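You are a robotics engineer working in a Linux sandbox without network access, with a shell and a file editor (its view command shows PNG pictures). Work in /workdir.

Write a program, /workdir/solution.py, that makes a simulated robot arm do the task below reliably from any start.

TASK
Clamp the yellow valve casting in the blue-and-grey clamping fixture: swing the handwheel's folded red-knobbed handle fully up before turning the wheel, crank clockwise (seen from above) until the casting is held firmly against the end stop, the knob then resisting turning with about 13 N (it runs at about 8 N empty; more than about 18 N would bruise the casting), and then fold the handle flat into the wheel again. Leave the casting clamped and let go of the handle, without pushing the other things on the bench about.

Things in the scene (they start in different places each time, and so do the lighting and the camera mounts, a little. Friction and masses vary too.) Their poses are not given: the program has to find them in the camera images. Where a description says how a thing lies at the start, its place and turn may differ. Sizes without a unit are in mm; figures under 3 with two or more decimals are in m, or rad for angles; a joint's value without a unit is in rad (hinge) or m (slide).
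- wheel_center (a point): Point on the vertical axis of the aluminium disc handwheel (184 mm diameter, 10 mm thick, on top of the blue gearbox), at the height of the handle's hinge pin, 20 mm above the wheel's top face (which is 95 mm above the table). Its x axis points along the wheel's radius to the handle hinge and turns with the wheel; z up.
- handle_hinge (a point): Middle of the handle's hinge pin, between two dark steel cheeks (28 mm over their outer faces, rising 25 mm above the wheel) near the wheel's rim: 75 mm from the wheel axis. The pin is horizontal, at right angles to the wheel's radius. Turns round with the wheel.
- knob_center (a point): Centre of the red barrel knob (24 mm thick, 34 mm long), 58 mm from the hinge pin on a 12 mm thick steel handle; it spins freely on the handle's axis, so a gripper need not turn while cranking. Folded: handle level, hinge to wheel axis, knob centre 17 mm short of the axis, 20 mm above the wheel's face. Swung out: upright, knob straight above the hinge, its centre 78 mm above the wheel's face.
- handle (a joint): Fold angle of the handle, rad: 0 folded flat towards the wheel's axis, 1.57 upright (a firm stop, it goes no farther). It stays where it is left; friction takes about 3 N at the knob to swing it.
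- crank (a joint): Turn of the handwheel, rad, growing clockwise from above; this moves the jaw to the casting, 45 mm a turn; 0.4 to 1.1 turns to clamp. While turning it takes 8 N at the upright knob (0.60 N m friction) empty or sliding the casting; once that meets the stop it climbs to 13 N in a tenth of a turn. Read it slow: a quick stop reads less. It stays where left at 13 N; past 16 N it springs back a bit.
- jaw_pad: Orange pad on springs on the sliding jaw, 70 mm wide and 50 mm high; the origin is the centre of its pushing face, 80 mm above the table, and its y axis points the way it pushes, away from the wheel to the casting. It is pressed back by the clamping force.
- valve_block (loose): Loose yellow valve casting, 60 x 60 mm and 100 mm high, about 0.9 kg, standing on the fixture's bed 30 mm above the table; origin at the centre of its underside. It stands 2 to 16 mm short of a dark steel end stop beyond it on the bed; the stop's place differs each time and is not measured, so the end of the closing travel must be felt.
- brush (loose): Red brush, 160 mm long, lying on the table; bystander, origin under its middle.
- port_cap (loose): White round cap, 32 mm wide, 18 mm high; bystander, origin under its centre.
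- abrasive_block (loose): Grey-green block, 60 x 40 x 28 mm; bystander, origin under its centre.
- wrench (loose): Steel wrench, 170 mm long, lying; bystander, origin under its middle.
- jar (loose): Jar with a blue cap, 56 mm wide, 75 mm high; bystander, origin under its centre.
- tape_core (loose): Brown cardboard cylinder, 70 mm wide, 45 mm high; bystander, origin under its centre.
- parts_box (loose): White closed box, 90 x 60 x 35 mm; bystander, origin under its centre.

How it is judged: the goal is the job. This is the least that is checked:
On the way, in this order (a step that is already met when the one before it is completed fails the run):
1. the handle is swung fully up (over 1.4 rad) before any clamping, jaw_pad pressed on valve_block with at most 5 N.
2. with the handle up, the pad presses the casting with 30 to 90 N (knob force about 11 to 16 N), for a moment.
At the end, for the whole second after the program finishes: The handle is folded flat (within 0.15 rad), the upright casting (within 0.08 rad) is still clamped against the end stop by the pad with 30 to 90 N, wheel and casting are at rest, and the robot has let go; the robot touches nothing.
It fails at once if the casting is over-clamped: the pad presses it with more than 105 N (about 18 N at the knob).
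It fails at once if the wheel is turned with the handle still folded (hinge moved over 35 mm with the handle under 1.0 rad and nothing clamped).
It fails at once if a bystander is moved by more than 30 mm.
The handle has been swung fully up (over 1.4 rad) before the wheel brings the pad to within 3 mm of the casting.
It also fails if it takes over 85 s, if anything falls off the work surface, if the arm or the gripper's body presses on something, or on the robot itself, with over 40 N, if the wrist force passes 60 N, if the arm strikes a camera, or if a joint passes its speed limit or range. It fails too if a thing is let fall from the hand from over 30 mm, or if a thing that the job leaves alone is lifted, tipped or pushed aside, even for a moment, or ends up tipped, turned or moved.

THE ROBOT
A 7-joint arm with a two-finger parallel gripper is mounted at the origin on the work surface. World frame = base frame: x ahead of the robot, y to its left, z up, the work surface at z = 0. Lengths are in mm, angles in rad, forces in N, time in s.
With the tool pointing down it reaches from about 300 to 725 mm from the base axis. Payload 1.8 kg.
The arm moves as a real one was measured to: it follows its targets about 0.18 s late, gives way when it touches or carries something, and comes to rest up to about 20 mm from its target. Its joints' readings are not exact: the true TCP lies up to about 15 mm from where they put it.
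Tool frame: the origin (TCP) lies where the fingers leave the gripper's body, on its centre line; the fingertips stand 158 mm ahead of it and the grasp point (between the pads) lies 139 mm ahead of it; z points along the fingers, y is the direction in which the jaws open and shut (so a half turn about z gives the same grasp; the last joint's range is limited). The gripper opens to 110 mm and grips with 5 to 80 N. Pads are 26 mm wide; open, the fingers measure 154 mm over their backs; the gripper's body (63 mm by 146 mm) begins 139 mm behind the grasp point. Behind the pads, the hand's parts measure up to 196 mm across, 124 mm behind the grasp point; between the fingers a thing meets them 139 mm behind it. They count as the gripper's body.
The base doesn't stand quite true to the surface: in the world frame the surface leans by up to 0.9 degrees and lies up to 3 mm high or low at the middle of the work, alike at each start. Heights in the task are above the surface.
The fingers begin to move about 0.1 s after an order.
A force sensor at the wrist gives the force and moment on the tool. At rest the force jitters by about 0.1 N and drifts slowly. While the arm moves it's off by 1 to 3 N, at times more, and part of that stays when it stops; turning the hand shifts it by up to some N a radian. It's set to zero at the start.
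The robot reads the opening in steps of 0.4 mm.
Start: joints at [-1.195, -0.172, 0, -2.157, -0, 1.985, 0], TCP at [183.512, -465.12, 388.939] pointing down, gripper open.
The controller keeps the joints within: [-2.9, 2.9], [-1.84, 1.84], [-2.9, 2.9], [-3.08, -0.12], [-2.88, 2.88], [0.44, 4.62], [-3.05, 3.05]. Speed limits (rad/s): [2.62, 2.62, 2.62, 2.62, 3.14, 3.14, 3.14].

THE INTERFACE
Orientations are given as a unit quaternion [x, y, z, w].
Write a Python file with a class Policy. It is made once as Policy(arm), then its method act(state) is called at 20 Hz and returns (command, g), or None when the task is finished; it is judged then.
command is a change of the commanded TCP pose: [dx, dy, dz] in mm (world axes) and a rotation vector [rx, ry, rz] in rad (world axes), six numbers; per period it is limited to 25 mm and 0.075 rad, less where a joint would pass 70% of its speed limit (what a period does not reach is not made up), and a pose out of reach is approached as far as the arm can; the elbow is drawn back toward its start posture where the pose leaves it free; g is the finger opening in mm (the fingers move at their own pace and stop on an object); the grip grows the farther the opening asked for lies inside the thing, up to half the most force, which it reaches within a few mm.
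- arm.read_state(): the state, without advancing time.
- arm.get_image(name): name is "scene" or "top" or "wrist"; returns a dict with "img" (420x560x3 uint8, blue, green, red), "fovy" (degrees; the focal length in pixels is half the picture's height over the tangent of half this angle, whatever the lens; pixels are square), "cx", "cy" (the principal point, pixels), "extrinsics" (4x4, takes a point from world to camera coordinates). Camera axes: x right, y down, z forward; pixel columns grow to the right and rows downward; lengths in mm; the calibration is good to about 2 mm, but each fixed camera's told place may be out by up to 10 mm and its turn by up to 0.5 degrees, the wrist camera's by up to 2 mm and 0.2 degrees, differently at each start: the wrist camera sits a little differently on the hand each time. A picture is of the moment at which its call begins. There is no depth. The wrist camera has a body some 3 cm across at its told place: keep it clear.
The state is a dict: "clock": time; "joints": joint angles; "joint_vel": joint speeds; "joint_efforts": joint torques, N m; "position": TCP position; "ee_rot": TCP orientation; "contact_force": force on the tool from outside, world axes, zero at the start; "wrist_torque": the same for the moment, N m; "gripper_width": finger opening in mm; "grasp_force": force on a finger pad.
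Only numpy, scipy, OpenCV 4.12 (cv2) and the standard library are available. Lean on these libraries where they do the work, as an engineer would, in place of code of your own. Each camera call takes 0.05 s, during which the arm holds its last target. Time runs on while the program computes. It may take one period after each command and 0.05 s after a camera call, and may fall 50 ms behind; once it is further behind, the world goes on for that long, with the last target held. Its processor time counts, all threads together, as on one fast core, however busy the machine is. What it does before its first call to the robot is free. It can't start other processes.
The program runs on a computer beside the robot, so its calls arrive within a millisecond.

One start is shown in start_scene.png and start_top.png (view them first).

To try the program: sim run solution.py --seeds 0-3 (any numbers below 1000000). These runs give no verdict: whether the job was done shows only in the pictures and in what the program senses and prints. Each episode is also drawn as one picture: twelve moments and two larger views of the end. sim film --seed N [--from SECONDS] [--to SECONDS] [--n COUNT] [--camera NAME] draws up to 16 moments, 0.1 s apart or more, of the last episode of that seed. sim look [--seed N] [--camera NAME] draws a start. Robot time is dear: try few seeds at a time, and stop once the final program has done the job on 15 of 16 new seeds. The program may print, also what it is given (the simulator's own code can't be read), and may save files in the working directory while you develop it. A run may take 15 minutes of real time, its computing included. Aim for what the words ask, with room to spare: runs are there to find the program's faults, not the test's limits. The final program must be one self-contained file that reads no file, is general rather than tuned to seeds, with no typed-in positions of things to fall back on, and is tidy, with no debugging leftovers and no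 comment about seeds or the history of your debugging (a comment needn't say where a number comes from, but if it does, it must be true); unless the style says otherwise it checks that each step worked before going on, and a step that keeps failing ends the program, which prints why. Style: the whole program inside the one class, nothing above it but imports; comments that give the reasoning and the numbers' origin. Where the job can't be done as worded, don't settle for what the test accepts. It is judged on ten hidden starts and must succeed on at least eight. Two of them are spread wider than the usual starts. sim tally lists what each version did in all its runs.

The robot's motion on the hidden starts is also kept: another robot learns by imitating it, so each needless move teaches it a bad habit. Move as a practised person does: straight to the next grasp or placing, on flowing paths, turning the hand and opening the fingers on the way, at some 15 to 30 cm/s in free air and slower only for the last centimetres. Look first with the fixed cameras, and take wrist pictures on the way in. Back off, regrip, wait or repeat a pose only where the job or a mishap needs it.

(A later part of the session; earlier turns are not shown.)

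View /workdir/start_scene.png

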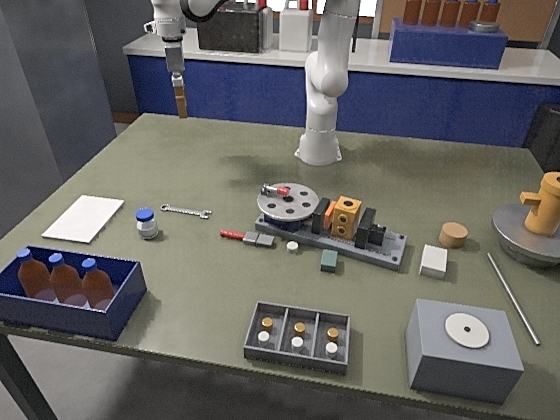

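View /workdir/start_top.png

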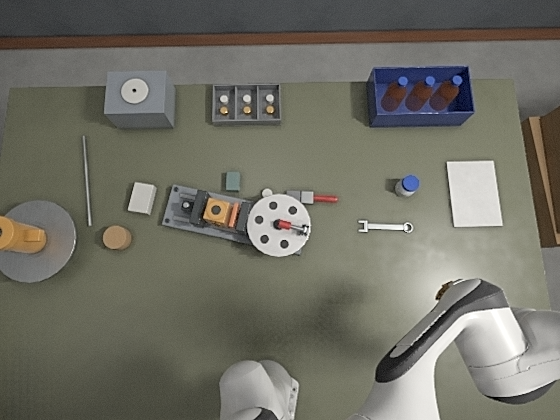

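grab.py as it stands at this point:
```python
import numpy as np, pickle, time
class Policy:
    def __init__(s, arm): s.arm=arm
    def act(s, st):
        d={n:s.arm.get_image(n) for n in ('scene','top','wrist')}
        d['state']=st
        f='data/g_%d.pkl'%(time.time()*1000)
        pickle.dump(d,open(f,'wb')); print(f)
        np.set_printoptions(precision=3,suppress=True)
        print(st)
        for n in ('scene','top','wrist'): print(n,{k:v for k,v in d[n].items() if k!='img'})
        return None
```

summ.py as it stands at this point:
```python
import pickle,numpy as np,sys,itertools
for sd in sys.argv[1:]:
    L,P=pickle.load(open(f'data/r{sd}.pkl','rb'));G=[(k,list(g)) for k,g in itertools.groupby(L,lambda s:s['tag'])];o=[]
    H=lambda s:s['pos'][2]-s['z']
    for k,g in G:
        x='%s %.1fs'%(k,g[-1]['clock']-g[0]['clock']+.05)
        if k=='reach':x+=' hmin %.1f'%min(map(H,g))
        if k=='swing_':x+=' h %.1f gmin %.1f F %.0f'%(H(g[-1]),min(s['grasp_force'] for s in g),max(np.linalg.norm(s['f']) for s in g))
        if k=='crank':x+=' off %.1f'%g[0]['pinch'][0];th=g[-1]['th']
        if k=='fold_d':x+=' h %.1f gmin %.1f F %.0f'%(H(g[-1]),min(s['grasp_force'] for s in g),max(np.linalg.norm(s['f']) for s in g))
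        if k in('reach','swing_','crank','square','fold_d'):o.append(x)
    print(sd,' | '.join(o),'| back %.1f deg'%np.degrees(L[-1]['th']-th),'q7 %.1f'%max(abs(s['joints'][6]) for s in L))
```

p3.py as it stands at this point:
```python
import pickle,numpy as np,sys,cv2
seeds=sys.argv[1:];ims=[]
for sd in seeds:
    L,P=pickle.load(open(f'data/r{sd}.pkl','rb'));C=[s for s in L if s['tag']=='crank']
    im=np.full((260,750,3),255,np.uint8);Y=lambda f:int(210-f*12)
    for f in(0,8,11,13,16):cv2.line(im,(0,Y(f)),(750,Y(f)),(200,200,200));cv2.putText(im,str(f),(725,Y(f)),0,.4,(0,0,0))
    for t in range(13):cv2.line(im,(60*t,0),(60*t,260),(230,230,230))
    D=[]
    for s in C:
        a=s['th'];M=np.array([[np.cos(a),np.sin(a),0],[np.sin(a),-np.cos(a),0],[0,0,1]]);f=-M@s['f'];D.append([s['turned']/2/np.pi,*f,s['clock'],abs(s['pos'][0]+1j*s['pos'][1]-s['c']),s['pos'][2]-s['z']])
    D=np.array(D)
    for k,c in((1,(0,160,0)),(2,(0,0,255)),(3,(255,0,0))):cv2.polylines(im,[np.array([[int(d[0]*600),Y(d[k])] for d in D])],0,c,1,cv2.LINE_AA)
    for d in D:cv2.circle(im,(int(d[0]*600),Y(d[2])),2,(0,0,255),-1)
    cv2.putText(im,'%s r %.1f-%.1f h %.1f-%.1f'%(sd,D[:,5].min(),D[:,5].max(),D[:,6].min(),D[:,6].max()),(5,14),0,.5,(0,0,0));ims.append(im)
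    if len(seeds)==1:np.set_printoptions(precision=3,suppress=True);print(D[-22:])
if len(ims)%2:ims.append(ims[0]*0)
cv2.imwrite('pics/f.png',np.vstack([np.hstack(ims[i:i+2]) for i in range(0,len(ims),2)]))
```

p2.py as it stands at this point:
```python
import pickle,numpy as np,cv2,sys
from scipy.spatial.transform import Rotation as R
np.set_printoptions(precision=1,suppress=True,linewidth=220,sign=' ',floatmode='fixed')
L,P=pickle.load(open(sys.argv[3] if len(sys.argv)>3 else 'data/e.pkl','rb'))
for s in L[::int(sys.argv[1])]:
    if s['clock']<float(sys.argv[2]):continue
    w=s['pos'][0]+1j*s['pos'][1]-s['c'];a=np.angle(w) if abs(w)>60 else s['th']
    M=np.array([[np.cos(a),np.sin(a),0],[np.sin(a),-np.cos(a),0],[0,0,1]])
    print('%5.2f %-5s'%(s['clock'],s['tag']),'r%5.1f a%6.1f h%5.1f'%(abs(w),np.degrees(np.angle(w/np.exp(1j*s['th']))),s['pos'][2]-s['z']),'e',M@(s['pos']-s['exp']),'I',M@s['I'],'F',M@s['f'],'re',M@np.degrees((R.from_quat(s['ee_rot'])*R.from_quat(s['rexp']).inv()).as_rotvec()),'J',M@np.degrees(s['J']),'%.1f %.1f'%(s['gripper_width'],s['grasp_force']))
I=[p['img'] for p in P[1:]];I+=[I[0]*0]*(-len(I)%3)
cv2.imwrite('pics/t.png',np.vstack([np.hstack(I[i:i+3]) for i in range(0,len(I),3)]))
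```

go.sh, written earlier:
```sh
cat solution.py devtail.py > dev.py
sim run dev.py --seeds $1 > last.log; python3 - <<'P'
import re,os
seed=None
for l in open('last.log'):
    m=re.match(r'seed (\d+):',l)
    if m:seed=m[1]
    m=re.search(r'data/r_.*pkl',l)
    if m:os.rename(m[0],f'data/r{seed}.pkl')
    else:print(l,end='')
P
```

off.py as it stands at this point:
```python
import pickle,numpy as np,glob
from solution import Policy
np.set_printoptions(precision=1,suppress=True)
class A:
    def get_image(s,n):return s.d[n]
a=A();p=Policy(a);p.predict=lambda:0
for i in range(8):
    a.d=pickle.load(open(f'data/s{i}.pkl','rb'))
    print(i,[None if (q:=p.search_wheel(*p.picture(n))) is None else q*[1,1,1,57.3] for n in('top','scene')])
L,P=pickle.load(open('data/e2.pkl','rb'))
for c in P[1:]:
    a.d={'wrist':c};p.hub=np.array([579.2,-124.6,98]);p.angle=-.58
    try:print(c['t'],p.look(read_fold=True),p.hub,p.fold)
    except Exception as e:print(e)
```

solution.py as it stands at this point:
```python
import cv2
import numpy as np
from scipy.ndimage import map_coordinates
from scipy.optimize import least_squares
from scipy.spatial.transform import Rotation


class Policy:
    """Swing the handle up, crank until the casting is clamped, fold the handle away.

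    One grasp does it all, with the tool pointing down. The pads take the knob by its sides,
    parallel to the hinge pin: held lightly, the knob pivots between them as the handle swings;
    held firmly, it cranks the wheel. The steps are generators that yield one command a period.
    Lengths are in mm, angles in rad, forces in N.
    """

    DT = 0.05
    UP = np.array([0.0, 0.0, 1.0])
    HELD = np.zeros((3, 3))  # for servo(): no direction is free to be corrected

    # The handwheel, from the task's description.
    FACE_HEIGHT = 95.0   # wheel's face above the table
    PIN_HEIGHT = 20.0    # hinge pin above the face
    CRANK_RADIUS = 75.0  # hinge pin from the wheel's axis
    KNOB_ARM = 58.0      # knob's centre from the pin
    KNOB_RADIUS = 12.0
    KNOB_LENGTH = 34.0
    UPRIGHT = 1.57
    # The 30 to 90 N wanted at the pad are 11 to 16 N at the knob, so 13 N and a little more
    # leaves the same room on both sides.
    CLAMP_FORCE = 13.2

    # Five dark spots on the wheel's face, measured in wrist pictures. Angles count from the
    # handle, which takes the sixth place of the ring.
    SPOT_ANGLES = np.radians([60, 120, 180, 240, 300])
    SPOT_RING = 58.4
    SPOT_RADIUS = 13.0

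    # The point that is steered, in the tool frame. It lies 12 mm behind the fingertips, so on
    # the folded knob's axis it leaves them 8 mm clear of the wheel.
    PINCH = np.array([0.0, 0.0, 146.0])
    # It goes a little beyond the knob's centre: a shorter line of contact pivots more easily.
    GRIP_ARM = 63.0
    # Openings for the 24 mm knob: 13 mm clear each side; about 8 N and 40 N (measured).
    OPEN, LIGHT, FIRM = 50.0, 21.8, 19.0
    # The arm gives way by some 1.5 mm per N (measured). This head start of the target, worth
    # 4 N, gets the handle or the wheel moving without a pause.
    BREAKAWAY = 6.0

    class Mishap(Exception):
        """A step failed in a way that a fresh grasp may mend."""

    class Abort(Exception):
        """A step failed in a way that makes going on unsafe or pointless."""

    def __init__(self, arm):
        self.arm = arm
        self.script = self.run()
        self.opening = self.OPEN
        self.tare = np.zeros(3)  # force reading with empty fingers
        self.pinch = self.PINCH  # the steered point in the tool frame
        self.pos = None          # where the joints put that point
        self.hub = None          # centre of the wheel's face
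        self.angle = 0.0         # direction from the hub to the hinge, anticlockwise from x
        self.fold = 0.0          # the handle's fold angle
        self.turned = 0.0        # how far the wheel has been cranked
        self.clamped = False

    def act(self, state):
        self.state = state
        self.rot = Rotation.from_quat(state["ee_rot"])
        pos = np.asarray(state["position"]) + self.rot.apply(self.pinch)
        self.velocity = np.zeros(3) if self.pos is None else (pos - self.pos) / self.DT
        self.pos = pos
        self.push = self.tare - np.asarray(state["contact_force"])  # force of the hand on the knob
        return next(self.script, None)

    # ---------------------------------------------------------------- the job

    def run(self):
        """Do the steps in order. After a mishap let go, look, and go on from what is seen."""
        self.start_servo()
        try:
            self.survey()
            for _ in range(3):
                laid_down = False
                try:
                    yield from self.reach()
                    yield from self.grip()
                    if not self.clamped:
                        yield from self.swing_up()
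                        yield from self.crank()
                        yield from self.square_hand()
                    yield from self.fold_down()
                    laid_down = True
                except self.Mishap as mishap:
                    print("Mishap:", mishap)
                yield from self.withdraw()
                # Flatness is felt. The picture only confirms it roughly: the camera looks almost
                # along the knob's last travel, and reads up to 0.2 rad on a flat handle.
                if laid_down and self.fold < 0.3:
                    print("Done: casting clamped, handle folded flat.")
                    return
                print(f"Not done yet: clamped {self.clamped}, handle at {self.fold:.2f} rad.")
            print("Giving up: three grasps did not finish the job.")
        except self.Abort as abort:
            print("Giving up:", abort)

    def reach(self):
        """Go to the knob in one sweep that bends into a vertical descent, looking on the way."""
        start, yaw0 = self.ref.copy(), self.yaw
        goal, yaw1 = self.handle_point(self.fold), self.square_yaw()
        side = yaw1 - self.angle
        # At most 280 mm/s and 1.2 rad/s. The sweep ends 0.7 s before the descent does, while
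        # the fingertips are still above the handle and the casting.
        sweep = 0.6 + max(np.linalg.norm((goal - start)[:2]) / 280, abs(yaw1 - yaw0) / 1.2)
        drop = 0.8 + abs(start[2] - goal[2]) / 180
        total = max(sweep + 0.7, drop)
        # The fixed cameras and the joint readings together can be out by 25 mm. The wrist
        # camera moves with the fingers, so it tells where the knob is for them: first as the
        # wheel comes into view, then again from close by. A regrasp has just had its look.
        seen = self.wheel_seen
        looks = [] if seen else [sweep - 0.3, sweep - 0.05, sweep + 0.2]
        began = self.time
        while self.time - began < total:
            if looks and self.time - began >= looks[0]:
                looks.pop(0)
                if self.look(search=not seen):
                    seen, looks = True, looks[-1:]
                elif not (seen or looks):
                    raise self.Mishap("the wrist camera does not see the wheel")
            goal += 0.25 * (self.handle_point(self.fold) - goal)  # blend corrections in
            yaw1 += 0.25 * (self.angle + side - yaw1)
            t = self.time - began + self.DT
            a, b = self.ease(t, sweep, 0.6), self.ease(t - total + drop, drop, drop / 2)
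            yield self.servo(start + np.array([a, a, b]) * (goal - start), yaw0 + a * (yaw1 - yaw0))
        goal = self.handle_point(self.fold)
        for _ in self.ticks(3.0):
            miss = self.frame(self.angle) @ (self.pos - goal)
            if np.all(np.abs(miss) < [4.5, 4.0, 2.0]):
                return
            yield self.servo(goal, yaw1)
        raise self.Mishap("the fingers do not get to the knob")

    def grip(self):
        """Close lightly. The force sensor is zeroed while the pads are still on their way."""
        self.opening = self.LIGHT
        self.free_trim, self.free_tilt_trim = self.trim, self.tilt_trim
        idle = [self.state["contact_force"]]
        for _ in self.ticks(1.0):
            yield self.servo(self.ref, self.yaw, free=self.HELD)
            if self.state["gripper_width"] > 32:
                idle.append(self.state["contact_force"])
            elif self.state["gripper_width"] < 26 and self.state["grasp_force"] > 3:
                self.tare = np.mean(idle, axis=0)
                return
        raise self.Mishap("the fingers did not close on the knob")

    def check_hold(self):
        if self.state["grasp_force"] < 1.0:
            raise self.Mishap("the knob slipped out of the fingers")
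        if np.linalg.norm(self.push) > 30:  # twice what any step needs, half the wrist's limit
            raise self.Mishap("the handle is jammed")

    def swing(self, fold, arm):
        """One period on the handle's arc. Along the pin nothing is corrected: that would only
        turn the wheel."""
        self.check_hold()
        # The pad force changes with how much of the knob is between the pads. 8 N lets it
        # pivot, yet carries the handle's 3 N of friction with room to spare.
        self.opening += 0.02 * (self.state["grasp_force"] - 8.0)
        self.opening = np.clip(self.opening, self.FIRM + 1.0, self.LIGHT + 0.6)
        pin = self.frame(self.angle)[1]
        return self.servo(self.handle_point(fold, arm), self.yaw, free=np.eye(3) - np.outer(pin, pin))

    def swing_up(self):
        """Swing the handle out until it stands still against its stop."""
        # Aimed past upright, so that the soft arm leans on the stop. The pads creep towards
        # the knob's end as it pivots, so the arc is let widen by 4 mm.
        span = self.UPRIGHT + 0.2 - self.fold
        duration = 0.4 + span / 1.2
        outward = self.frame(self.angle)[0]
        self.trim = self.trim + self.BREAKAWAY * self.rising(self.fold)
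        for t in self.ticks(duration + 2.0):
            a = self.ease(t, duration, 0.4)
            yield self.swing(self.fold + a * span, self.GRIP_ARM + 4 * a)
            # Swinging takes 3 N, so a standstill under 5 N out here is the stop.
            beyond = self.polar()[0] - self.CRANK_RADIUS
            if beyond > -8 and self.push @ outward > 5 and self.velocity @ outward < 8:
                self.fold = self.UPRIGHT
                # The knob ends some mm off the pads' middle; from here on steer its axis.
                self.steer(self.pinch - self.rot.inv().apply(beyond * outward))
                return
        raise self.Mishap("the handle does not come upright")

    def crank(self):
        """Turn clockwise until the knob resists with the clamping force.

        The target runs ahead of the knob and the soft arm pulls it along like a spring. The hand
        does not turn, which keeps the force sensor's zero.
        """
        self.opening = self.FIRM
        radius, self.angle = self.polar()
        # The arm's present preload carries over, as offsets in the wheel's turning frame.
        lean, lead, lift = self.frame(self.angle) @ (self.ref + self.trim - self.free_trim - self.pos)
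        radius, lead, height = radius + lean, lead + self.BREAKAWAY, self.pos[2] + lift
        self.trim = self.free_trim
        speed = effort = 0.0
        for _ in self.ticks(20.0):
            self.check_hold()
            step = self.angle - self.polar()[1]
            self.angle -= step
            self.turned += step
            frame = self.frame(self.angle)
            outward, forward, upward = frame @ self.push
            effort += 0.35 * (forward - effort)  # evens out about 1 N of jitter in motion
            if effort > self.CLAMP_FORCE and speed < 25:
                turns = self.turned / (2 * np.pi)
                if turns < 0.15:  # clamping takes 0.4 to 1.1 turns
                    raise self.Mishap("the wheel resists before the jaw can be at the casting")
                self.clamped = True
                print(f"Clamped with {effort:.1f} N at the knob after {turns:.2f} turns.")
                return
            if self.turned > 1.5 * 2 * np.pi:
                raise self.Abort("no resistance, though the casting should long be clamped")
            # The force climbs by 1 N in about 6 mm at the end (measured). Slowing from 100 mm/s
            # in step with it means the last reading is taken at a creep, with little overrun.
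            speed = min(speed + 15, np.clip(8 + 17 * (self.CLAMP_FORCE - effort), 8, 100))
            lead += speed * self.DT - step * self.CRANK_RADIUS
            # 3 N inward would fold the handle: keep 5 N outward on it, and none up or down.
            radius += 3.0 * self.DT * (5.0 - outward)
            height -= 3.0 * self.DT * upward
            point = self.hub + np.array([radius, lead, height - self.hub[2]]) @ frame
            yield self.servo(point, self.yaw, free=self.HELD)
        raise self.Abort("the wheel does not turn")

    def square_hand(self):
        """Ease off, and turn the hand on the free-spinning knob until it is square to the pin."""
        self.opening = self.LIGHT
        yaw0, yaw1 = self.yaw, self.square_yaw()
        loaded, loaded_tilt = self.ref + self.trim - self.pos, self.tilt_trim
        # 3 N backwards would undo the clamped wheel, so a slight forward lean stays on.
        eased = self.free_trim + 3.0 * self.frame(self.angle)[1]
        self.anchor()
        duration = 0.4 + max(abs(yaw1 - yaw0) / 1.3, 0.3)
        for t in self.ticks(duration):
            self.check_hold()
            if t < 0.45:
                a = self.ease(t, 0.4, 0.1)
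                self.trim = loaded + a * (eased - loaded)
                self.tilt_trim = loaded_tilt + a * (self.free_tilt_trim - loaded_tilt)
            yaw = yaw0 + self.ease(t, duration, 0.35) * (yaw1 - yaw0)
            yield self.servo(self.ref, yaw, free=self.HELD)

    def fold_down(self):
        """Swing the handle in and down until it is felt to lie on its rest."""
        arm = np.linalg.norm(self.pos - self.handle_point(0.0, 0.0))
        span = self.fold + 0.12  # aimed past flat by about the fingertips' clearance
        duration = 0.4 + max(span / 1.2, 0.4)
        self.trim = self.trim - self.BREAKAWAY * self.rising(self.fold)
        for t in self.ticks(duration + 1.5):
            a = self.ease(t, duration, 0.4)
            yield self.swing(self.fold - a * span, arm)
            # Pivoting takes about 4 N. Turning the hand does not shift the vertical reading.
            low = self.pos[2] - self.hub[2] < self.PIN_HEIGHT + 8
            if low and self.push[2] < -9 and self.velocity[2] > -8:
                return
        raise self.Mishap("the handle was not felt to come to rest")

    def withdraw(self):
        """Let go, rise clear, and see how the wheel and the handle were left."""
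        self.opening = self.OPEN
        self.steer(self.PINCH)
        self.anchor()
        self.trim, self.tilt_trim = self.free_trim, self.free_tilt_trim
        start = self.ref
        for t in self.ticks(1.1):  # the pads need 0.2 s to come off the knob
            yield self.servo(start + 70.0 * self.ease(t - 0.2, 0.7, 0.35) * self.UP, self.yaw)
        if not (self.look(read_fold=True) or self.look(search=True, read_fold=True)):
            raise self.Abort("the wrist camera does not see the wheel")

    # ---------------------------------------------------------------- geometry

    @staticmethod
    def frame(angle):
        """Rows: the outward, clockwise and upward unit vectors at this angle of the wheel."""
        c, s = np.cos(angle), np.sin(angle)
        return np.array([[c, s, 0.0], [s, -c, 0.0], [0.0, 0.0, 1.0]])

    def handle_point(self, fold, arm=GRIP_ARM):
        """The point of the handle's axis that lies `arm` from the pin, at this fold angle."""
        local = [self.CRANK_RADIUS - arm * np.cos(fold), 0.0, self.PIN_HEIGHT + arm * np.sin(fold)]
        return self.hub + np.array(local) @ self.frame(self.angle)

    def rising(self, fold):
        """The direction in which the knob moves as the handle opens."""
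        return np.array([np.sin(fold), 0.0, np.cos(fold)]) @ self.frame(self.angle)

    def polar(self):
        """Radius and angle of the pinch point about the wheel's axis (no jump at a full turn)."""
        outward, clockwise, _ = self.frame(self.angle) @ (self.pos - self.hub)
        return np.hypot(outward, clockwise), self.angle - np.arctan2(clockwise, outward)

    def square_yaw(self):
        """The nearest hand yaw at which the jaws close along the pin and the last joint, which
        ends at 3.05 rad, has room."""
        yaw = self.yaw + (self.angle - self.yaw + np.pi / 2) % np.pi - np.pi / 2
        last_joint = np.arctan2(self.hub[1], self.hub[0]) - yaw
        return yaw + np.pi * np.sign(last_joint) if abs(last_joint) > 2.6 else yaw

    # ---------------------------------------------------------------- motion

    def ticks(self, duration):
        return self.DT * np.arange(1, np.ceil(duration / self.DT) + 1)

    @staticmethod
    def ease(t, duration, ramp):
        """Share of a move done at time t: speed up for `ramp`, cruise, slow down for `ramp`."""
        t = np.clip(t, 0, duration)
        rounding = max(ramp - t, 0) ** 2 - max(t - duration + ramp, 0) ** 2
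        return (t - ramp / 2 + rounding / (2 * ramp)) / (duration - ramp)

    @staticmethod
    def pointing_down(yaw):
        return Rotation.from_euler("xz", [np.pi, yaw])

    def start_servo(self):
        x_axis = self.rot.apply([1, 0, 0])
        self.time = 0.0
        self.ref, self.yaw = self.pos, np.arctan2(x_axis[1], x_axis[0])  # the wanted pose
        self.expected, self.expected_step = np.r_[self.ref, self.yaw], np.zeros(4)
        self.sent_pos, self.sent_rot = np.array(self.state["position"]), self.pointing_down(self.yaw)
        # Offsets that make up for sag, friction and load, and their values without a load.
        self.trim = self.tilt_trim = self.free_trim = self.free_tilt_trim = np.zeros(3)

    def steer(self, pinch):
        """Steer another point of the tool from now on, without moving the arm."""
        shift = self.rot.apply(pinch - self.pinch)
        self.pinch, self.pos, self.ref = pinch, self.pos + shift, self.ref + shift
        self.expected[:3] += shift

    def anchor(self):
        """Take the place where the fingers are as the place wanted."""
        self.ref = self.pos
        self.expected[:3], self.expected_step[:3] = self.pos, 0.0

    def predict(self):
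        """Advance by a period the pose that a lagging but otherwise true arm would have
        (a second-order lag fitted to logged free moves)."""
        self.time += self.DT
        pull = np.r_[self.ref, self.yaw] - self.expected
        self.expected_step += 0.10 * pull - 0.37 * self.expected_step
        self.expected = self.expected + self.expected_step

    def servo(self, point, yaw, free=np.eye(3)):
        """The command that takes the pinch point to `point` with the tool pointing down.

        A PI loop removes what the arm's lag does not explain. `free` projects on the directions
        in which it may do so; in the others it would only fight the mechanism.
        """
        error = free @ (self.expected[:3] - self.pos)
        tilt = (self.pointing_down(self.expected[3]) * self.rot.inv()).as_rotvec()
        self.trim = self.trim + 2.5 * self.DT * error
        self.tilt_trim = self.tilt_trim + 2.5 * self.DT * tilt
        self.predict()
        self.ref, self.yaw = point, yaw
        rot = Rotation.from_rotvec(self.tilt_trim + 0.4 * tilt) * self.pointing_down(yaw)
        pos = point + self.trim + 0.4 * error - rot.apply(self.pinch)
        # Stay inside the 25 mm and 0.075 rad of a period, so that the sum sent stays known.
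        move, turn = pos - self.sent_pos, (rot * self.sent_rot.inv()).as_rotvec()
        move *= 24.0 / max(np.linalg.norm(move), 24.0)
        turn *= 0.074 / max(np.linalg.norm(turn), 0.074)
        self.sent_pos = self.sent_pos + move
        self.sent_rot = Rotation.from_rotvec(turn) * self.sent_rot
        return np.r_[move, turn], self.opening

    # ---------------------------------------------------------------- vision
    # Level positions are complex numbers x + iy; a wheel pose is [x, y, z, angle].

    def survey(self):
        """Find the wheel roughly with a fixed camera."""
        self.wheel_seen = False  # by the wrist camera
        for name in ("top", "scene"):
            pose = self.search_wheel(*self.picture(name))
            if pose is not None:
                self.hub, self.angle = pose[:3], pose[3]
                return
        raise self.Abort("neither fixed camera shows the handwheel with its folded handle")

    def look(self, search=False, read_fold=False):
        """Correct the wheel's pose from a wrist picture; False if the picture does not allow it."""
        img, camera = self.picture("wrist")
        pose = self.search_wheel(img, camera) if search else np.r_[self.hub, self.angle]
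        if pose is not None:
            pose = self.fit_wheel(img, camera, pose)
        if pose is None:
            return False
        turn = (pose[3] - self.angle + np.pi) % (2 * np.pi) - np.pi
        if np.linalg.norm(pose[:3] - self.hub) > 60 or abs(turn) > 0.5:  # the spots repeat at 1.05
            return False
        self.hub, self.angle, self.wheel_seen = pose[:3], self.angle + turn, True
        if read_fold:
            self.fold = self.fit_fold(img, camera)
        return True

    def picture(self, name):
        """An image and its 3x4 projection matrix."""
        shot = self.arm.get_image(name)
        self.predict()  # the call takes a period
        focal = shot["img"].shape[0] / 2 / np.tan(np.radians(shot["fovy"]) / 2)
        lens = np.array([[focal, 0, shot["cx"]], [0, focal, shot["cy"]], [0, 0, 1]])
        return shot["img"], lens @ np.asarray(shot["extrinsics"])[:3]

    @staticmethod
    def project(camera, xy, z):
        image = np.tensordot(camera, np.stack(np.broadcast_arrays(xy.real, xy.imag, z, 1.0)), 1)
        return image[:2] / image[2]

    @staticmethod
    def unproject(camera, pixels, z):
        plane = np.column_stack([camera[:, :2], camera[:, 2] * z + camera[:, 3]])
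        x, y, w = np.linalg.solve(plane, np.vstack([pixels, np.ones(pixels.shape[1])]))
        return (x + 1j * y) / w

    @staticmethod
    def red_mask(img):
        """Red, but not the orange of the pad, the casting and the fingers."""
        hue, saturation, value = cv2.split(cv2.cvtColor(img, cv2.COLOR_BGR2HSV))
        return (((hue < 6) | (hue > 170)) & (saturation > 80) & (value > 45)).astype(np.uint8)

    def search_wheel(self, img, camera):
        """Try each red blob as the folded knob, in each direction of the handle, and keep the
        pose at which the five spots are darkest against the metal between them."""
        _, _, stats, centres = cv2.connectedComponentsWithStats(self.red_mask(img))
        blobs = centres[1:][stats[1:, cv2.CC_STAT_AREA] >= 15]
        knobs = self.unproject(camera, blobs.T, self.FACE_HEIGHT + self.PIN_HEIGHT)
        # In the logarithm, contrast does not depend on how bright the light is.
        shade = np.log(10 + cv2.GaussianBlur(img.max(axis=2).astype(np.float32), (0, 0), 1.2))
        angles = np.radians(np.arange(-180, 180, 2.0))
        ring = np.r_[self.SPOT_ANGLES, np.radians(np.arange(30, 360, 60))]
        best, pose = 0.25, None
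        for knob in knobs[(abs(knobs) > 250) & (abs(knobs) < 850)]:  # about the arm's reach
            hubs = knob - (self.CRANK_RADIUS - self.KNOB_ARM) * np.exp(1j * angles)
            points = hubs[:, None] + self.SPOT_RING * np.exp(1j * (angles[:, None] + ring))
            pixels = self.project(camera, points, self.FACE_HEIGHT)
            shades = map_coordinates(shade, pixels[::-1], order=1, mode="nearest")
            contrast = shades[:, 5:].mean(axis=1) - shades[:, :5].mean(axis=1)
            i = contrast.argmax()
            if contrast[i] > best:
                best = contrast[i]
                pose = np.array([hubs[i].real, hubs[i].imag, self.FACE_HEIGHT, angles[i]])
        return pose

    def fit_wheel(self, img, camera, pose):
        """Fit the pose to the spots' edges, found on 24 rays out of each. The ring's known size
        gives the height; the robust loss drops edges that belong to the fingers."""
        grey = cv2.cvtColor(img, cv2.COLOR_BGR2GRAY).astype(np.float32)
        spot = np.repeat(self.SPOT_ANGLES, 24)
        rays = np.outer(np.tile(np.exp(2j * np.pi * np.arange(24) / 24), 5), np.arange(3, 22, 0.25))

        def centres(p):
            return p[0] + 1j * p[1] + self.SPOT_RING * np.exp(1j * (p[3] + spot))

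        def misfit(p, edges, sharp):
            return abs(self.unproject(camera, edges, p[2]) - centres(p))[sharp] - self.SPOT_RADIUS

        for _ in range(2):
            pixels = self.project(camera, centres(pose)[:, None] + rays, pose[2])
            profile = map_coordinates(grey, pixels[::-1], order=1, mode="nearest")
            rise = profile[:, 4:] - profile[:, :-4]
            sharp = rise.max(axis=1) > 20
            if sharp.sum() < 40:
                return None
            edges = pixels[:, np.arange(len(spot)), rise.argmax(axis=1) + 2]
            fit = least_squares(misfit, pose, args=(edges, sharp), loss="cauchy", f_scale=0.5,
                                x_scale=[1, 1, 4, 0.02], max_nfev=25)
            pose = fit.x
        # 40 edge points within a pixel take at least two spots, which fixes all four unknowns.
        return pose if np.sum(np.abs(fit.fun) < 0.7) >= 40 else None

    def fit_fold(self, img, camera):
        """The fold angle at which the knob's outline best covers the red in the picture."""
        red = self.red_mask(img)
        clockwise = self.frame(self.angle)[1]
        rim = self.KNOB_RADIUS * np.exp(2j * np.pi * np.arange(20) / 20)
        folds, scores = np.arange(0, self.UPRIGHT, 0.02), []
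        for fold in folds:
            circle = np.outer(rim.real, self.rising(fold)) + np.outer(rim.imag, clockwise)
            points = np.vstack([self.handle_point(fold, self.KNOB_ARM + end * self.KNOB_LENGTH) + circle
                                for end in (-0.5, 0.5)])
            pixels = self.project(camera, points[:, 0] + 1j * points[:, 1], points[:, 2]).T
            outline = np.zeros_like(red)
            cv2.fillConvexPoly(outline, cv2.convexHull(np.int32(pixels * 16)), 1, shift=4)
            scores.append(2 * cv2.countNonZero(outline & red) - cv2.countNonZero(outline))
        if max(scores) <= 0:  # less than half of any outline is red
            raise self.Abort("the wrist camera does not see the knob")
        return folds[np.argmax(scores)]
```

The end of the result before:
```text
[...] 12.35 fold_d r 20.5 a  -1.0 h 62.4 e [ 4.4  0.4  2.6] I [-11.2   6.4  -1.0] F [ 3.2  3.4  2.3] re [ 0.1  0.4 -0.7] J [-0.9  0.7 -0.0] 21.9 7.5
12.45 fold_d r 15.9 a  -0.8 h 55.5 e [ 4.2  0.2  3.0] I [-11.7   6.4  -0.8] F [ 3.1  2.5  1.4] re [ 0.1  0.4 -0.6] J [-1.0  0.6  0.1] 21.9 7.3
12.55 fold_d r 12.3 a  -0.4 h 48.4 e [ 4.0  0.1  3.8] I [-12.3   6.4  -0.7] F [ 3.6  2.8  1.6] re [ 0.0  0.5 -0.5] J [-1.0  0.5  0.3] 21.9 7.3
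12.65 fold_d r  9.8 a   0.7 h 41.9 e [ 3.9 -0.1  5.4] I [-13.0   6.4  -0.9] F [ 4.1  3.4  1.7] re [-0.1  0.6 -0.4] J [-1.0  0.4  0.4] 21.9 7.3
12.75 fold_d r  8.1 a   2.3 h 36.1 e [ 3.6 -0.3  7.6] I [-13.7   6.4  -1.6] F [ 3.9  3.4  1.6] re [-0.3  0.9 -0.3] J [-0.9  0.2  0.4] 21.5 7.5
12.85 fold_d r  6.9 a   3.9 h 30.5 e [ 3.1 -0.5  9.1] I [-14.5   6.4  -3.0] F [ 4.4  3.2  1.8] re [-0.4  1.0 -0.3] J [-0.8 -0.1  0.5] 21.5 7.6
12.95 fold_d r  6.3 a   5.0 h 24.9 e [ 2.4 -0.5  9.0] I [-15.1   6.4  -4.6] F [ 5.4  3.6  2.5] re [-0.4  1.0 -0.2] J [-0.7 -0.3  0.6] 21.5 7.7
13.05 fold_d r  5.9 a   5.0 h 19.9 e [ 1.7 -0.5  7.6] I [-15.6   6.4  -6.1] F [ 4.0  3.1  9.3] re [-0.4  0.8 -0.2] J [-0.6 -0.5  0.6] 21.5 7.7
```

```bash
cd /workdir; python3 - <<'E'
s=open('solution.py').read()
def rep(a,b):
    global s
    assert s.count(a)==1,(s.count(a),a);s=s.replace(a,b)
rep('''        goal, yaw1 = self.handle_point(self.fold), self.square_yaw()
''','''        # Coming from afar, centre the last joint: that leaves it room for the turn before folding.
        goal, yaw1 = self.handle_point(self.fold), self.square_yaw(yaw0 if self.wheel_seen else self.bearing())
''')
rep("yaw0, yaw1 = self.yaw, self.square_yaw()","yaw0, yaw1 = self.yaw, self.square_yaw(self.yaw)")
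rep('''    def square_yaw(self):
        """The nearest hand yaw at which the jaws close along the pin and the last joint, which
        ends at 3.05 rad, has room."""
        yaw = self.yaw + (self.angle - self.yaw + np.pi / 2) % np.pi - np.pi / 2
        last_joint = np.arctan2(self.hub[1], self.hub[0]) - yaw
''','''    def bearing(self):
        """The wheel's direction from the base; at this hand yaw the last joint is at zero."""
        return np.arctan2(self.hub[1], self.hub[0])

    def square_yaw(self, near):
        """The hand yaw closest to `near` at which the jaws close along the pin and the last
        joint, which ends at 3.05 rad, has room."""
        yaw = near + (self.angle - near + np.pi / 2) % np.pi - np.pi / 2
        last_joint = self.bearing() - yaw
''')
open('solution.py','w').write(s)
E
sim run grab.py --seeds 100-131 > grab.log; i=8; for f in $(grep -o 'data/g_.*pkl' grab.log); do mv $f data/s$i.pkl; i=$((i+1)); done
cat > off.py <<'E'
import pickle,numpy as np,glob,re
src=open('solution.py').read().replace("            if contrast[i] > best:","            self.sc.append(round(float(contrast[i]),2))\n            if contrast[i] > best:")
exec(src)
np.set_printoptions(precision=0,suppress=True)
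class A:
    def get_image(s,n):return s.d[n]
a=A();p=Policy(a);p.predict=lambda:0
for i in range(40):
    a.d=pickle.load(open(f'data/s{i}.pkl','rb'));o=[]
    for n in('top','scene'):
        p.sc=[];q=p.search_wheel(*p.picture(n));o+=[None if q is None else (q*[1,1,1,57.3])[[0,1,3]],sorted(p.sc)[::-1][:2]]
    print(i,*o)
E
python3 off.py
cat solution.py devtail.py - > exp4.py <<'E'
_Q=Policy
class Policy(_Q):
    done=set()
    def square_yaw(s,near):
        y=super().square_yaw(near)
        return y if s.wheel_seen else y+np.pi
    def act(s,st):
        r=super().act(st)
        if r is None or not s.log:return r
        t=s.log[-1]['tag'];h=s.pos[2]-s.hub[2]
        if t not in s.done and((t=='swing_' and h>55) or (t=='fold_d' and h<60)):s.done.add(t);s.until=st['clock']+.3
        if st['clock']<getattr(s,'until',0):return r[0],40.
        return r
E
sim run exp4.py --seeds 4 | tee last.log; mv $(grep -o 'data/r_.*pkl' last.log) data/r4x.pkl; python3 summ.py 4x
sed -e "s/(t=='swing_' and h>55) or (t=='fold_d' and h<60)/(t=='crank' and s.turned>2.8)/; s/else y+np.pi/else y/" exp4.py > exp5.py; sim run exp5.py --seeds 3 | tee last.log; mv $(grep -o 'data/r_.*pkl' last.log) data/r3x.pkl; python3 summ.py 3x
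```

```text
0 [483. -69.  10.] [0.92, 0.2] None [0.24, 0.18]
1 [ 568. -101.  -34.] [0.82, 0.19] [ 584. -114.  -34.] [0.51]
2 [ 569. -171.  -28.] [0.82, 0.13] [ 562. -161.  -28.] [0.66, 0.35]
3 [ 604. -164.  -42.] [0.8, 0.1] [ 603. -156.  -40.] [0.55]
4 [ 519. -125.  -80.] [0.96, 0.18] None [0.19]
5 [ 503. -119.  -24.] [0.88, 0.19] [ 498. -125.  -22.] [0.52, 0.36]
6 [ 435. -197.  -84.] [0.78, 0.25] [ 447. -196.  -88.] [0.56, 0.23]
7 [578. -67. -22.] [0.9, 0.25] [565. -59. -22.] [0.59, 0.14]
8 [584. -31. -24.] [0.7, 0.19] [573. -12. -30.] [0.6, 0.43]
9 [ 524. -177.  -94.] [0.88, 0.15] [ 529. -179.  -94.] [0.62, 0.2]
10 [519. -81. -22.] [0.84, 0.18] [506. -80. -76.] [0.48, 0.19]
11 [ 555. -102.  -70.] [0.91, 0.23] [ 558. -129.  -72.] [0.64, 0.2]
12 [512.   9. -56.] [1.22, 0.14] [518.   9. -62.] [0.66, 0.26]
13 [ 481. -110.  -98.] [0.91, 0.26] [ 449. -131.  -96.] [0.48, 0.12]
14 [ 546. -181.   -4.] [0.87, 0.32] [ 760. -238.  -94.] [0.37, 0.3]
15 [ 485. -130.  -22.] [0.94, 0.22] [ 499. -121.  -18.] [0.63, 0.26]
16 [ 601. -193.  -48.] [1.02, 0.15] [ 581. -186.  -50.] [0.95, 0.18]
17 [ 548. -115.  -62.] [0.93, 0.19] [553. -88. -66.] [0.89, 0.29]
18 [497. -51. -40.] [0.86, 0.19] [530. -44. -36.] [0.59, 0.18]
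19 [463. -76. -82.] [0.99, 0.23] [462. -62. -78.] [0.66, 0.32]
20 [579. -58. -90.] [0.81, 0.24] [573. -74. -92.] [0.52, 0.12]
21 [506. -78. -50.] [0.81, 0.18] [495. -82. -50.] [0.31, 0.28]
22 [ 427. -128.    0.] [0.83, 0.26] [ 440. -101. -138.] [0.26, 0.12]
23 [ 522. -154.   -6.] [0.94, 0.26] [ 528. -167.  -10.] [0.53, 0.14]
24 [581. -67. -22.] [0.81, 0.08] [576. -74. -24.] [0.6, 0.32]
25 [ 504. -186.  -32.] [0.82, 0.26] [ 498. -193.  -36.] [0.54, 0.14]
26 [550. -37. -64.] [0.8, 0.21] [544. -44. -68.] [0.41, 0.28]
27 [ 488. -116. -110.] [1.01, 0.17] [ 470. -137. -108.] [0.62, 0.23]
28 [ 624. -154.  -30.] [0.92, 0.24] [ 623. -146.  -28.] [0.74]
29 [ 515. -184.  -84.] [0.83, 0.15] [ 516. -165.  -88.] [0.54, 0.14]
30 [ 456. -157.  -92.] [0.79, 0.14] [ 474. -146.  -96.] [0.51, 0.16]
31 [476. -87. -44.] [0.86, 0.24] [456. -90. -48.] [0.37, 0.18]
32 [ 640. -157.   -8.] [0.96, 0.17] [ 620. -129.  -66.] [0.42]
33 [ 507. -139. -106.] [0.72, 0.16] [ 510. -142. -110.] [0.54, 0.21]
34 [577. -33.  12.] [0.86, 0.37] [568. -18.  10.] [0.54, 0.13]
35 [ 541. -202.   -6.] [0.76, 0.2] [ 519. -197.  -56.] [0.33, 0.14]
36 [615. -57. -24.] [1.0, 0.21] [607. -45. -28.] [0.58]
37 [ 519. -123.  -98.] [0.9, 0.26] [ 526. -135.  -98.] [0.76, 0.35]
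38 [ 440. -205.  -72.] [0.88, 0.19] [ 425. -215.  -76.] [0.42, 0.19]
39 [523. -80. -90.] [0.81, 0.16] [541. -76. -94.] [0.38, 0.35]
seed 4: ran (24.4 s)
  peaks (forces smoothed over 0.04 s; joint_speed as a share of its limit): {'wrist_N': 13.86, 'joint_speed': 0.41}
  printed:
    look 2.85 True {'search': True} [ 528.8 -140.3   95. ] -80.0 fold 0.00 42 ms
    look 3.35 True {'search': False} [ 529.1 -138.8   94.9] -79.9 fold 0.00 22 ms
    Mishap: the knob slipped out of the fingers
    look 6.30 True {'read_fold': True} [ 528.8 -140.9   94.6] -80.0 fold 0.78 31 ms
    Not done yet: clamped False, handle at 0.78 rad.
    Clamped with 13.2 N at the knob after 0.76 turns.
    Mishap: the knob slipped out of the fingers
    look 18.40 True {'read_fold': True} [ 529.4 -138.2   94.9] -353.1 fold 0.38 42 ms
    Not done yet: clamped True, handle at 0.38 rad.
    look 22.95 True {'read_fold': True} [ 529.3 -137.5   95.1] -353.1 fold 0.00 36 ms
    Done: casting clamped, handle folded flat.
    data/r_1799216212092_21606.pkl
seed 4 drawn, picture: /workdir/pics/film_57_4.png
1 run
4x reach 3.8s hmin 23.0 | swing_ 1.1s h 62.3 gmin 4.1 F 7 | reach 1.5s hmin 66.8 | swing_ 1.2s h 86.3 gmin 4.9 F 7 | crank 5.0s off 3.2 | square 1.6s | fold_d 1.4s h 49.6 gmin 6.4 F 6 | reach 1.4s hmin 46.7 | fold_d 1.7s h 14.8 gmin 3.9 F 13 | back -0.3 deg q7 2.2
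seed 3: ran (20.25 s)
  peaks (forces smoothed over 0.04 s; joint_speed as a share of its limit): {'wrist_N': 26.67, 'joint_speed': 0.4}
  printed:
    look 2.25 True {'search': True} [ 604.4 -170.8   97.1] -40.7 fold 0.00 41 ms
    look 2.75 True {'search': False} [ 604.5 -169.3   97.6] -40.7 fold 0.00 23 ms
    Clamped with 13.2 N at the knob after 0.74 turns.
    Mishap: the knob slipped out of the fingers
    look 14.80 True {'read_fold': True} [ 606.1 -171.4   98.6] -313.8 fold 0.00 40 ms
    Not done yet: clamped True, handle at 0.00 rad.
    look 18.80 True {'read_fold': True} [ 606.1 -171.7   99.5] -313.8 fold 0.00 26 ms
    Done: casting clamped, handle folded flat.
    data/r_1799216243858_22572.pkl
seed 3 drawn, picture: /workdir/pics/film_58_3.png
1 run
3x reach 3.2s hmin 23.0 | swing_ 1.9s h 89.7 gmin 4.1 F 11 | crank 4.5s off -1.3 | square 1.6s | fold_d 2.1s h 21.0 gmin 3.6 F 18 | reach 1.5s hmin 22.6 | fold_d 1.1s h 16.6 gmin 4.0 F 10 | back -7.8 deg q7 2.1
```

```bash
cd /workdir; python3 - <<'E'
s=open('solution.py').read()
def rep(a,b):
    global s
    assert s.count(a)==1,(s.count(a),a);s=s.replace(a,b)
rep('''        self.wheel_seen = False  # by the wrist camera
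        for name in ("top", "scene"):
            pose = self.search_wheel(*self.picture(name))
''','''        for name in ("top", "scene"):
            # From above the wheel scores 0.7 or more and other red things under 0.4 (measured).
            pose = self.search_wheel(*self.picture(name), least_contrast=0.45)
''')
rep('''        self.clamped = False
''','''        self.wheel_seen = False  # by the wrist camera
        self.clamped = False
''')
rep('''        pose = self.search_wheel(img, camera) if search else np.r_[self.hub, self.angle]
''','''        pose = np.r_[self.hub, self.angle]
        if search:  # the fingers hide part of the pattern, so ask less of it; the fit checks it
            pose = self.search_wheel(img, camera, least_contrast=0.25)
''')
rep("def search_wheel(self, img, camera):","def search_wheel(self, img, camera, least_contrast):")
rep("best, pose = 0.25, None","best, pose = least_contrast, None")
rep("and reads up to 0.2 rad on","and may read 0.15 rad on")
rep("can be out by 25 mm. The wrist\n        # camera","can be out by some 25 mm. The wrist\n        # camera")
rep("so the arc is let widen by 4 mm","so the arc widens by 4 mm")
rep('''        goal, yaw1 = self.handle_point(self.fold), self.square_yaw(yaw0 if self.wheel_seen else self.bearing())
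''','''        yaw1 = self.square_yaw(yaw0 if self.wheel_seen else self.bearing())
        goal = self.handle_point(self.fold)
''')
open('solution.py','w').write(s)
E
bash go.sh 124,119,114,126 | grep -v drawn; python3 summ.py 124 119 114 126; python3 p3.py 124 119 114 126; python3 p2.py 2 1.6 data/r124.pkl | grep -E "reach|grip" | cut -c1-170
```

View /workdir/pics/f.png

```text
seed 124: ran (17.85 s)
  peaks (forces smoothed over 0.04 s; joint_speed as a share of its limit): {'wrist_N': 15.32, 'joint_speed': 0.25}
  printed:
    look 2.35 True {'search': True} [ 621.2 -165.9   95.8] -10.0 fold 0.00 39 ms
    look 2.85 True {'search': False} [ 621.  -164.3   96. ] -10.1 fold 0.00 19 ms
    Clamped with 13.3 N at the knob after 1.03 turns.
    look 16.40 True {'read_fold': True} [ 621.4 -164.3   97.3] -381.1 fold 0.10 36 ms
    Done: casting clamped, handle folded flat.
seed 119: ran (14.6 s)
  peaks (forces smoothed over 0.04 s; joint_speed as a share of its limit): {'wrist_N': 14.99, 'joint_speed': 0.25}
  printed:
    look 2.40 True {'search': True} [ 488.3 -140.6   94.9] -106.6 fold 0.00 48 ms
    look 2.90 True {'search': False} [ 488.2 -140.7   95.3] -107.0 fold 0.00 16 ms
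    Clamped with 13.3 N at the knob after 0.54 turns.
    look 13.15 True {'read_fold': True} [ 487.7 -140.3   97.4] -301.8 fold 0.14 38 ms
    Done: casting clamped, handle folded flat.
seed 114: ran (16.1 s)
  peaks (forces smoothed over 0.04 s; joint_speed as a share of its limit): {'wrist_N': 14.73, 'joint_speed': 0.17}
  printed:
    look 1.90 True {'search': True} [ 436.7 -128.1   93.4] 3.2 fold 0.00 32 ms
    look 2.40 True {'search': False} [ 437.2 -126.9   94.7] 3.3 fold 0.00 16 ms
    Clamped with 13.3 N at the knob after 0.98 turns.
    look 14.65 True {'read_fold': True} [ 437.5 -127.5   94.4] -350.3 fold 0.00 30 ms
    Done: casting clamped, handle folded flat.
seed 126: ran (16.4 s)
  peaks (forces smoothed over 0.04 s; joint_speed as a share of its limit): {'wrist_N': 15.14, 'joint_speed': 0.41}
  printed:
    look 2.50 True {'search': True} [580.  -39.3  95.8] 8.6 fold 0.00 25 ms
    look 3.00 True {'search': False} [579.2 -39.   96.5] 8.4 fold 0.00 16 ms
    Clamped with 13.3 N at the knob after 0.79 turns.
    look 14.95 True {'read_fold': True} [579.1 -41.3  98.6] -278.1 fold 0.14 34 ms
    Done: casting clamped, handle folded flat.
4 run
124 reach 3.4s hmin 22.6 | swing_ 1.9s h 87.5 gmin 3.8 F 13 | crank 6.5s off 1.8 | square 0.7s | fold_d 2.5s h 17.7 gmin 7.4 F 10 | back 2.0 deg q7 0.2
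119 reach 3.4s hmin 23.0 | swing_ 1.9s h 87.0 gmin 4.0 F 10 | crank 3.5s off 3.1 | square 0.7s | fold_d 2.2s h 17.5 gmin 6.6 F 12 | back 0.5 deg q7 1.7
114 reach 2.9s hmin 22.3 | swing_ 1.8s h 89.0 gmin 3.9 F 10 | crank 5.8s off -1.1 | square 0.7s | fold_d 2.0s h 18.4 gmin 7.4 F 11 | back 1.5 deg q7 0.5
126 reach 3.5s hmin 23.7 | swing_ 1.9s h 90.3 gmin 4.0 F 10 | crank 4.8s off -1.4 | square 1.4s | fold_d 2.0s h 20.2 gmin 7.3 F 11 | back -0.5 deg q7 1.5
 1.65 reach r238.6 a-137.9 h144.3 e [ 14.3   4.4   1.3] I [-0.9 -7.2 -0.2] F [-1.2  1.0  0.2] re [ 0.9 -0.5 -1.4] J [ 0.6 -0.6 -0.8] 49.9 0.0
 1.75 reach r208.0 a-136.9 h143.6 e [ 11.6   1.4   0.6] I [-0.4 -7.6 -0.4] F [-0.1  0.4 -0.4] re [ 0.9 -1.0 -1.6] J [ 0.3 -0.3 -0.8] 49.9 0.0
 1.85 reach r179.4 a-135.8 h142.2 e [11.0 -1.0 -0.9] I [ 0.5 -7.3 -0.3] F [ 0.2  0.7 -0.3] re [ 0.9 -1.1 -1.5] J [ 0.1 -0.1 -0.8] 49.9 0.0
 1.95 reach r152.6 a-135.3 h140.9 e [12.1 -0.8 -2.1] I [ 1.1 -6.8  0.2] F [-1.0  1.3  1.3] re [ 0.7 -0.9 -1.5] J [-0.1  0.2 -0.8] 49.9 0.0
 2.05 reach r125.8 a-135.1 h140.7 e [13.3  0.6 -1.5] I [ 1.4 -6.7  0.7] F [-1.5  0.8  1.5] re [ 0.4 -0.6 -1.4] J [-0.2  0.3 -0.8] 49.9 0.0
 2.15 reach r 98.6 a-134.7 h140.9 e [ 13.6   1.7   0.8] I [ 1.5 -6.8  0.9] F [-0.7  1.0  0.6] re [ 0.3 -0.4 -1.4] J [-0.3  0.4 -0.9] 49.9 0.0
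 2.25 reach r 71.5 a-133.4 h139.6 e [ 12.5   2.3   3.6] I [ 1.7 -7.0  0.7] F [ 1.0  1.9  2.0] re [ 0.3 -0.3 -1.5] J [-0.4  0.5 -0.8] 49.9 0.0
 2.35 reach r 27.4 a-116.7 h134.0 e [-15.3  12.9   8.6] I [ 5.3  5.2 -0.2] F [-0.9 -2.8  1.2] re [-0.0  0.4 -2.6] J [-0.1 -0.7 -0.6] 49.9 0.0
 2.50 reach r 10.2 a -26.9 h119.9 e [-4.1  3.0  3.9] I [ 5.2  5.6  0.0] F [-0.9 -1.2  0.6] re [ 0.2  0.2 -1.6] J [-0.2 -0.8 -0.4] 49.9 0.0
 2.60 reach r 16.3 a  11.7 h106.7 e [-2.7  0.7  3.0] I [ 5.2  5.9  0.7] F [-0.4 -2.7  0.7] re [ 0.4 -0.5 -1.4] J [-0.2 -0.7 -0.2] 49.9 0.0
 2.70 reach r 17.9 a  20.1 h 91.8 e [-3.1 -0.3  2.7] I [ 5.9  6.2  1.9] F [-1.1 -2.0 -0.3] re [ 0.5 -1.3 -1.3] J [-0.4 -0.4  0.1] 49.9 0.0
 2.80 reach r 20.2 a  12.4 h 78.6 e [ 1.1  0.9  4.7] I [ 6.1  6.0  2.7] F [-1.9 -2.0 -0.7] re [ 0.6 -1.3 -1.1] J [-0.5 -0.1  0.4] 49.9 0.0
 2.95 reach r 22.7 a  -4.8 h 59.7 e [ 6.7  3.3  6.4] I [ 4.9  5.3  2.0] F [-1.1 -1.8 -0.3] re [ 0.4 -0.6 -0.5] J [-0.6  0.1  0.6] 49.9 0.0
 3.05 reach r 21.0 a  -7.5 h 48.8 e [ 6.7  3.0  7.1] I [ 3.5  4.3  1.7] F [-1.3 -1.5  0.6] re [ 0.3 -0.4 -0.2] J [-0.7  0.2  0.7] 49.9 0.0
 3.15 reach r 17.9 a  -5.4 h 37.9 e [ 4.9  1.3  5.6] I [ 2.2  3.8  1.4] F [-0.5 -1.2 -0.9] re [ 0.2 -0.5  0.1] J [-0.8  0.3  0.8] 49.9 0.0
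 3.25 reach r 14.9 a  -0.7 h 28.8 e [ 2.7 -0.3  3.4] I [ 1.5  3.8  1.3] F [-1.4 -0.8 -0.1] re [ 0.0 -0.5  0.4] J [-0.8  0.5  0.7] 49.9 0.0
 3.35 reach r 13.1 a   1.2 h 22.6 e [ 1.2 -0.7  1.5] I [ 1.2  3.9  1.3] F [-1.6 -1.2 -0.4] re [-0.2 -0.5  0.5] J [-0.7  0.6  0.6] 49.9 0.0
 3.45 grip  r 12.6 a  -3.7 h 19.3 e [ 0.7  0.6  0.3] I [ 1.2  3.9  1.3] F [-1.2 -1.6 -0.5] re [-0.4 -0.4  0.5] J [-0.7  0.7  0.4] 49.9 0.0
 3.55 grip  r 13.2 a -12.2 h 18.3 e [ 1.0  2.7 -0.2] I [ 1.2  3.9  1.3] F [-1.8 -1.8  0.0] re [-0.5 -0.3  0.4] J [-0.5  0.8  0.3] 40.8 0.0
 3.65 grip  r 13.1 a   1.0 h 18.0 e [ 1.2 -0.3 -0.8] I [ 1.2  3.9  1.3] F [-2.2 -3.9 -0.3] re [-0.1 -0.3  0.1] J [-0.5  0.9  0.3] 24.2 0.6
```

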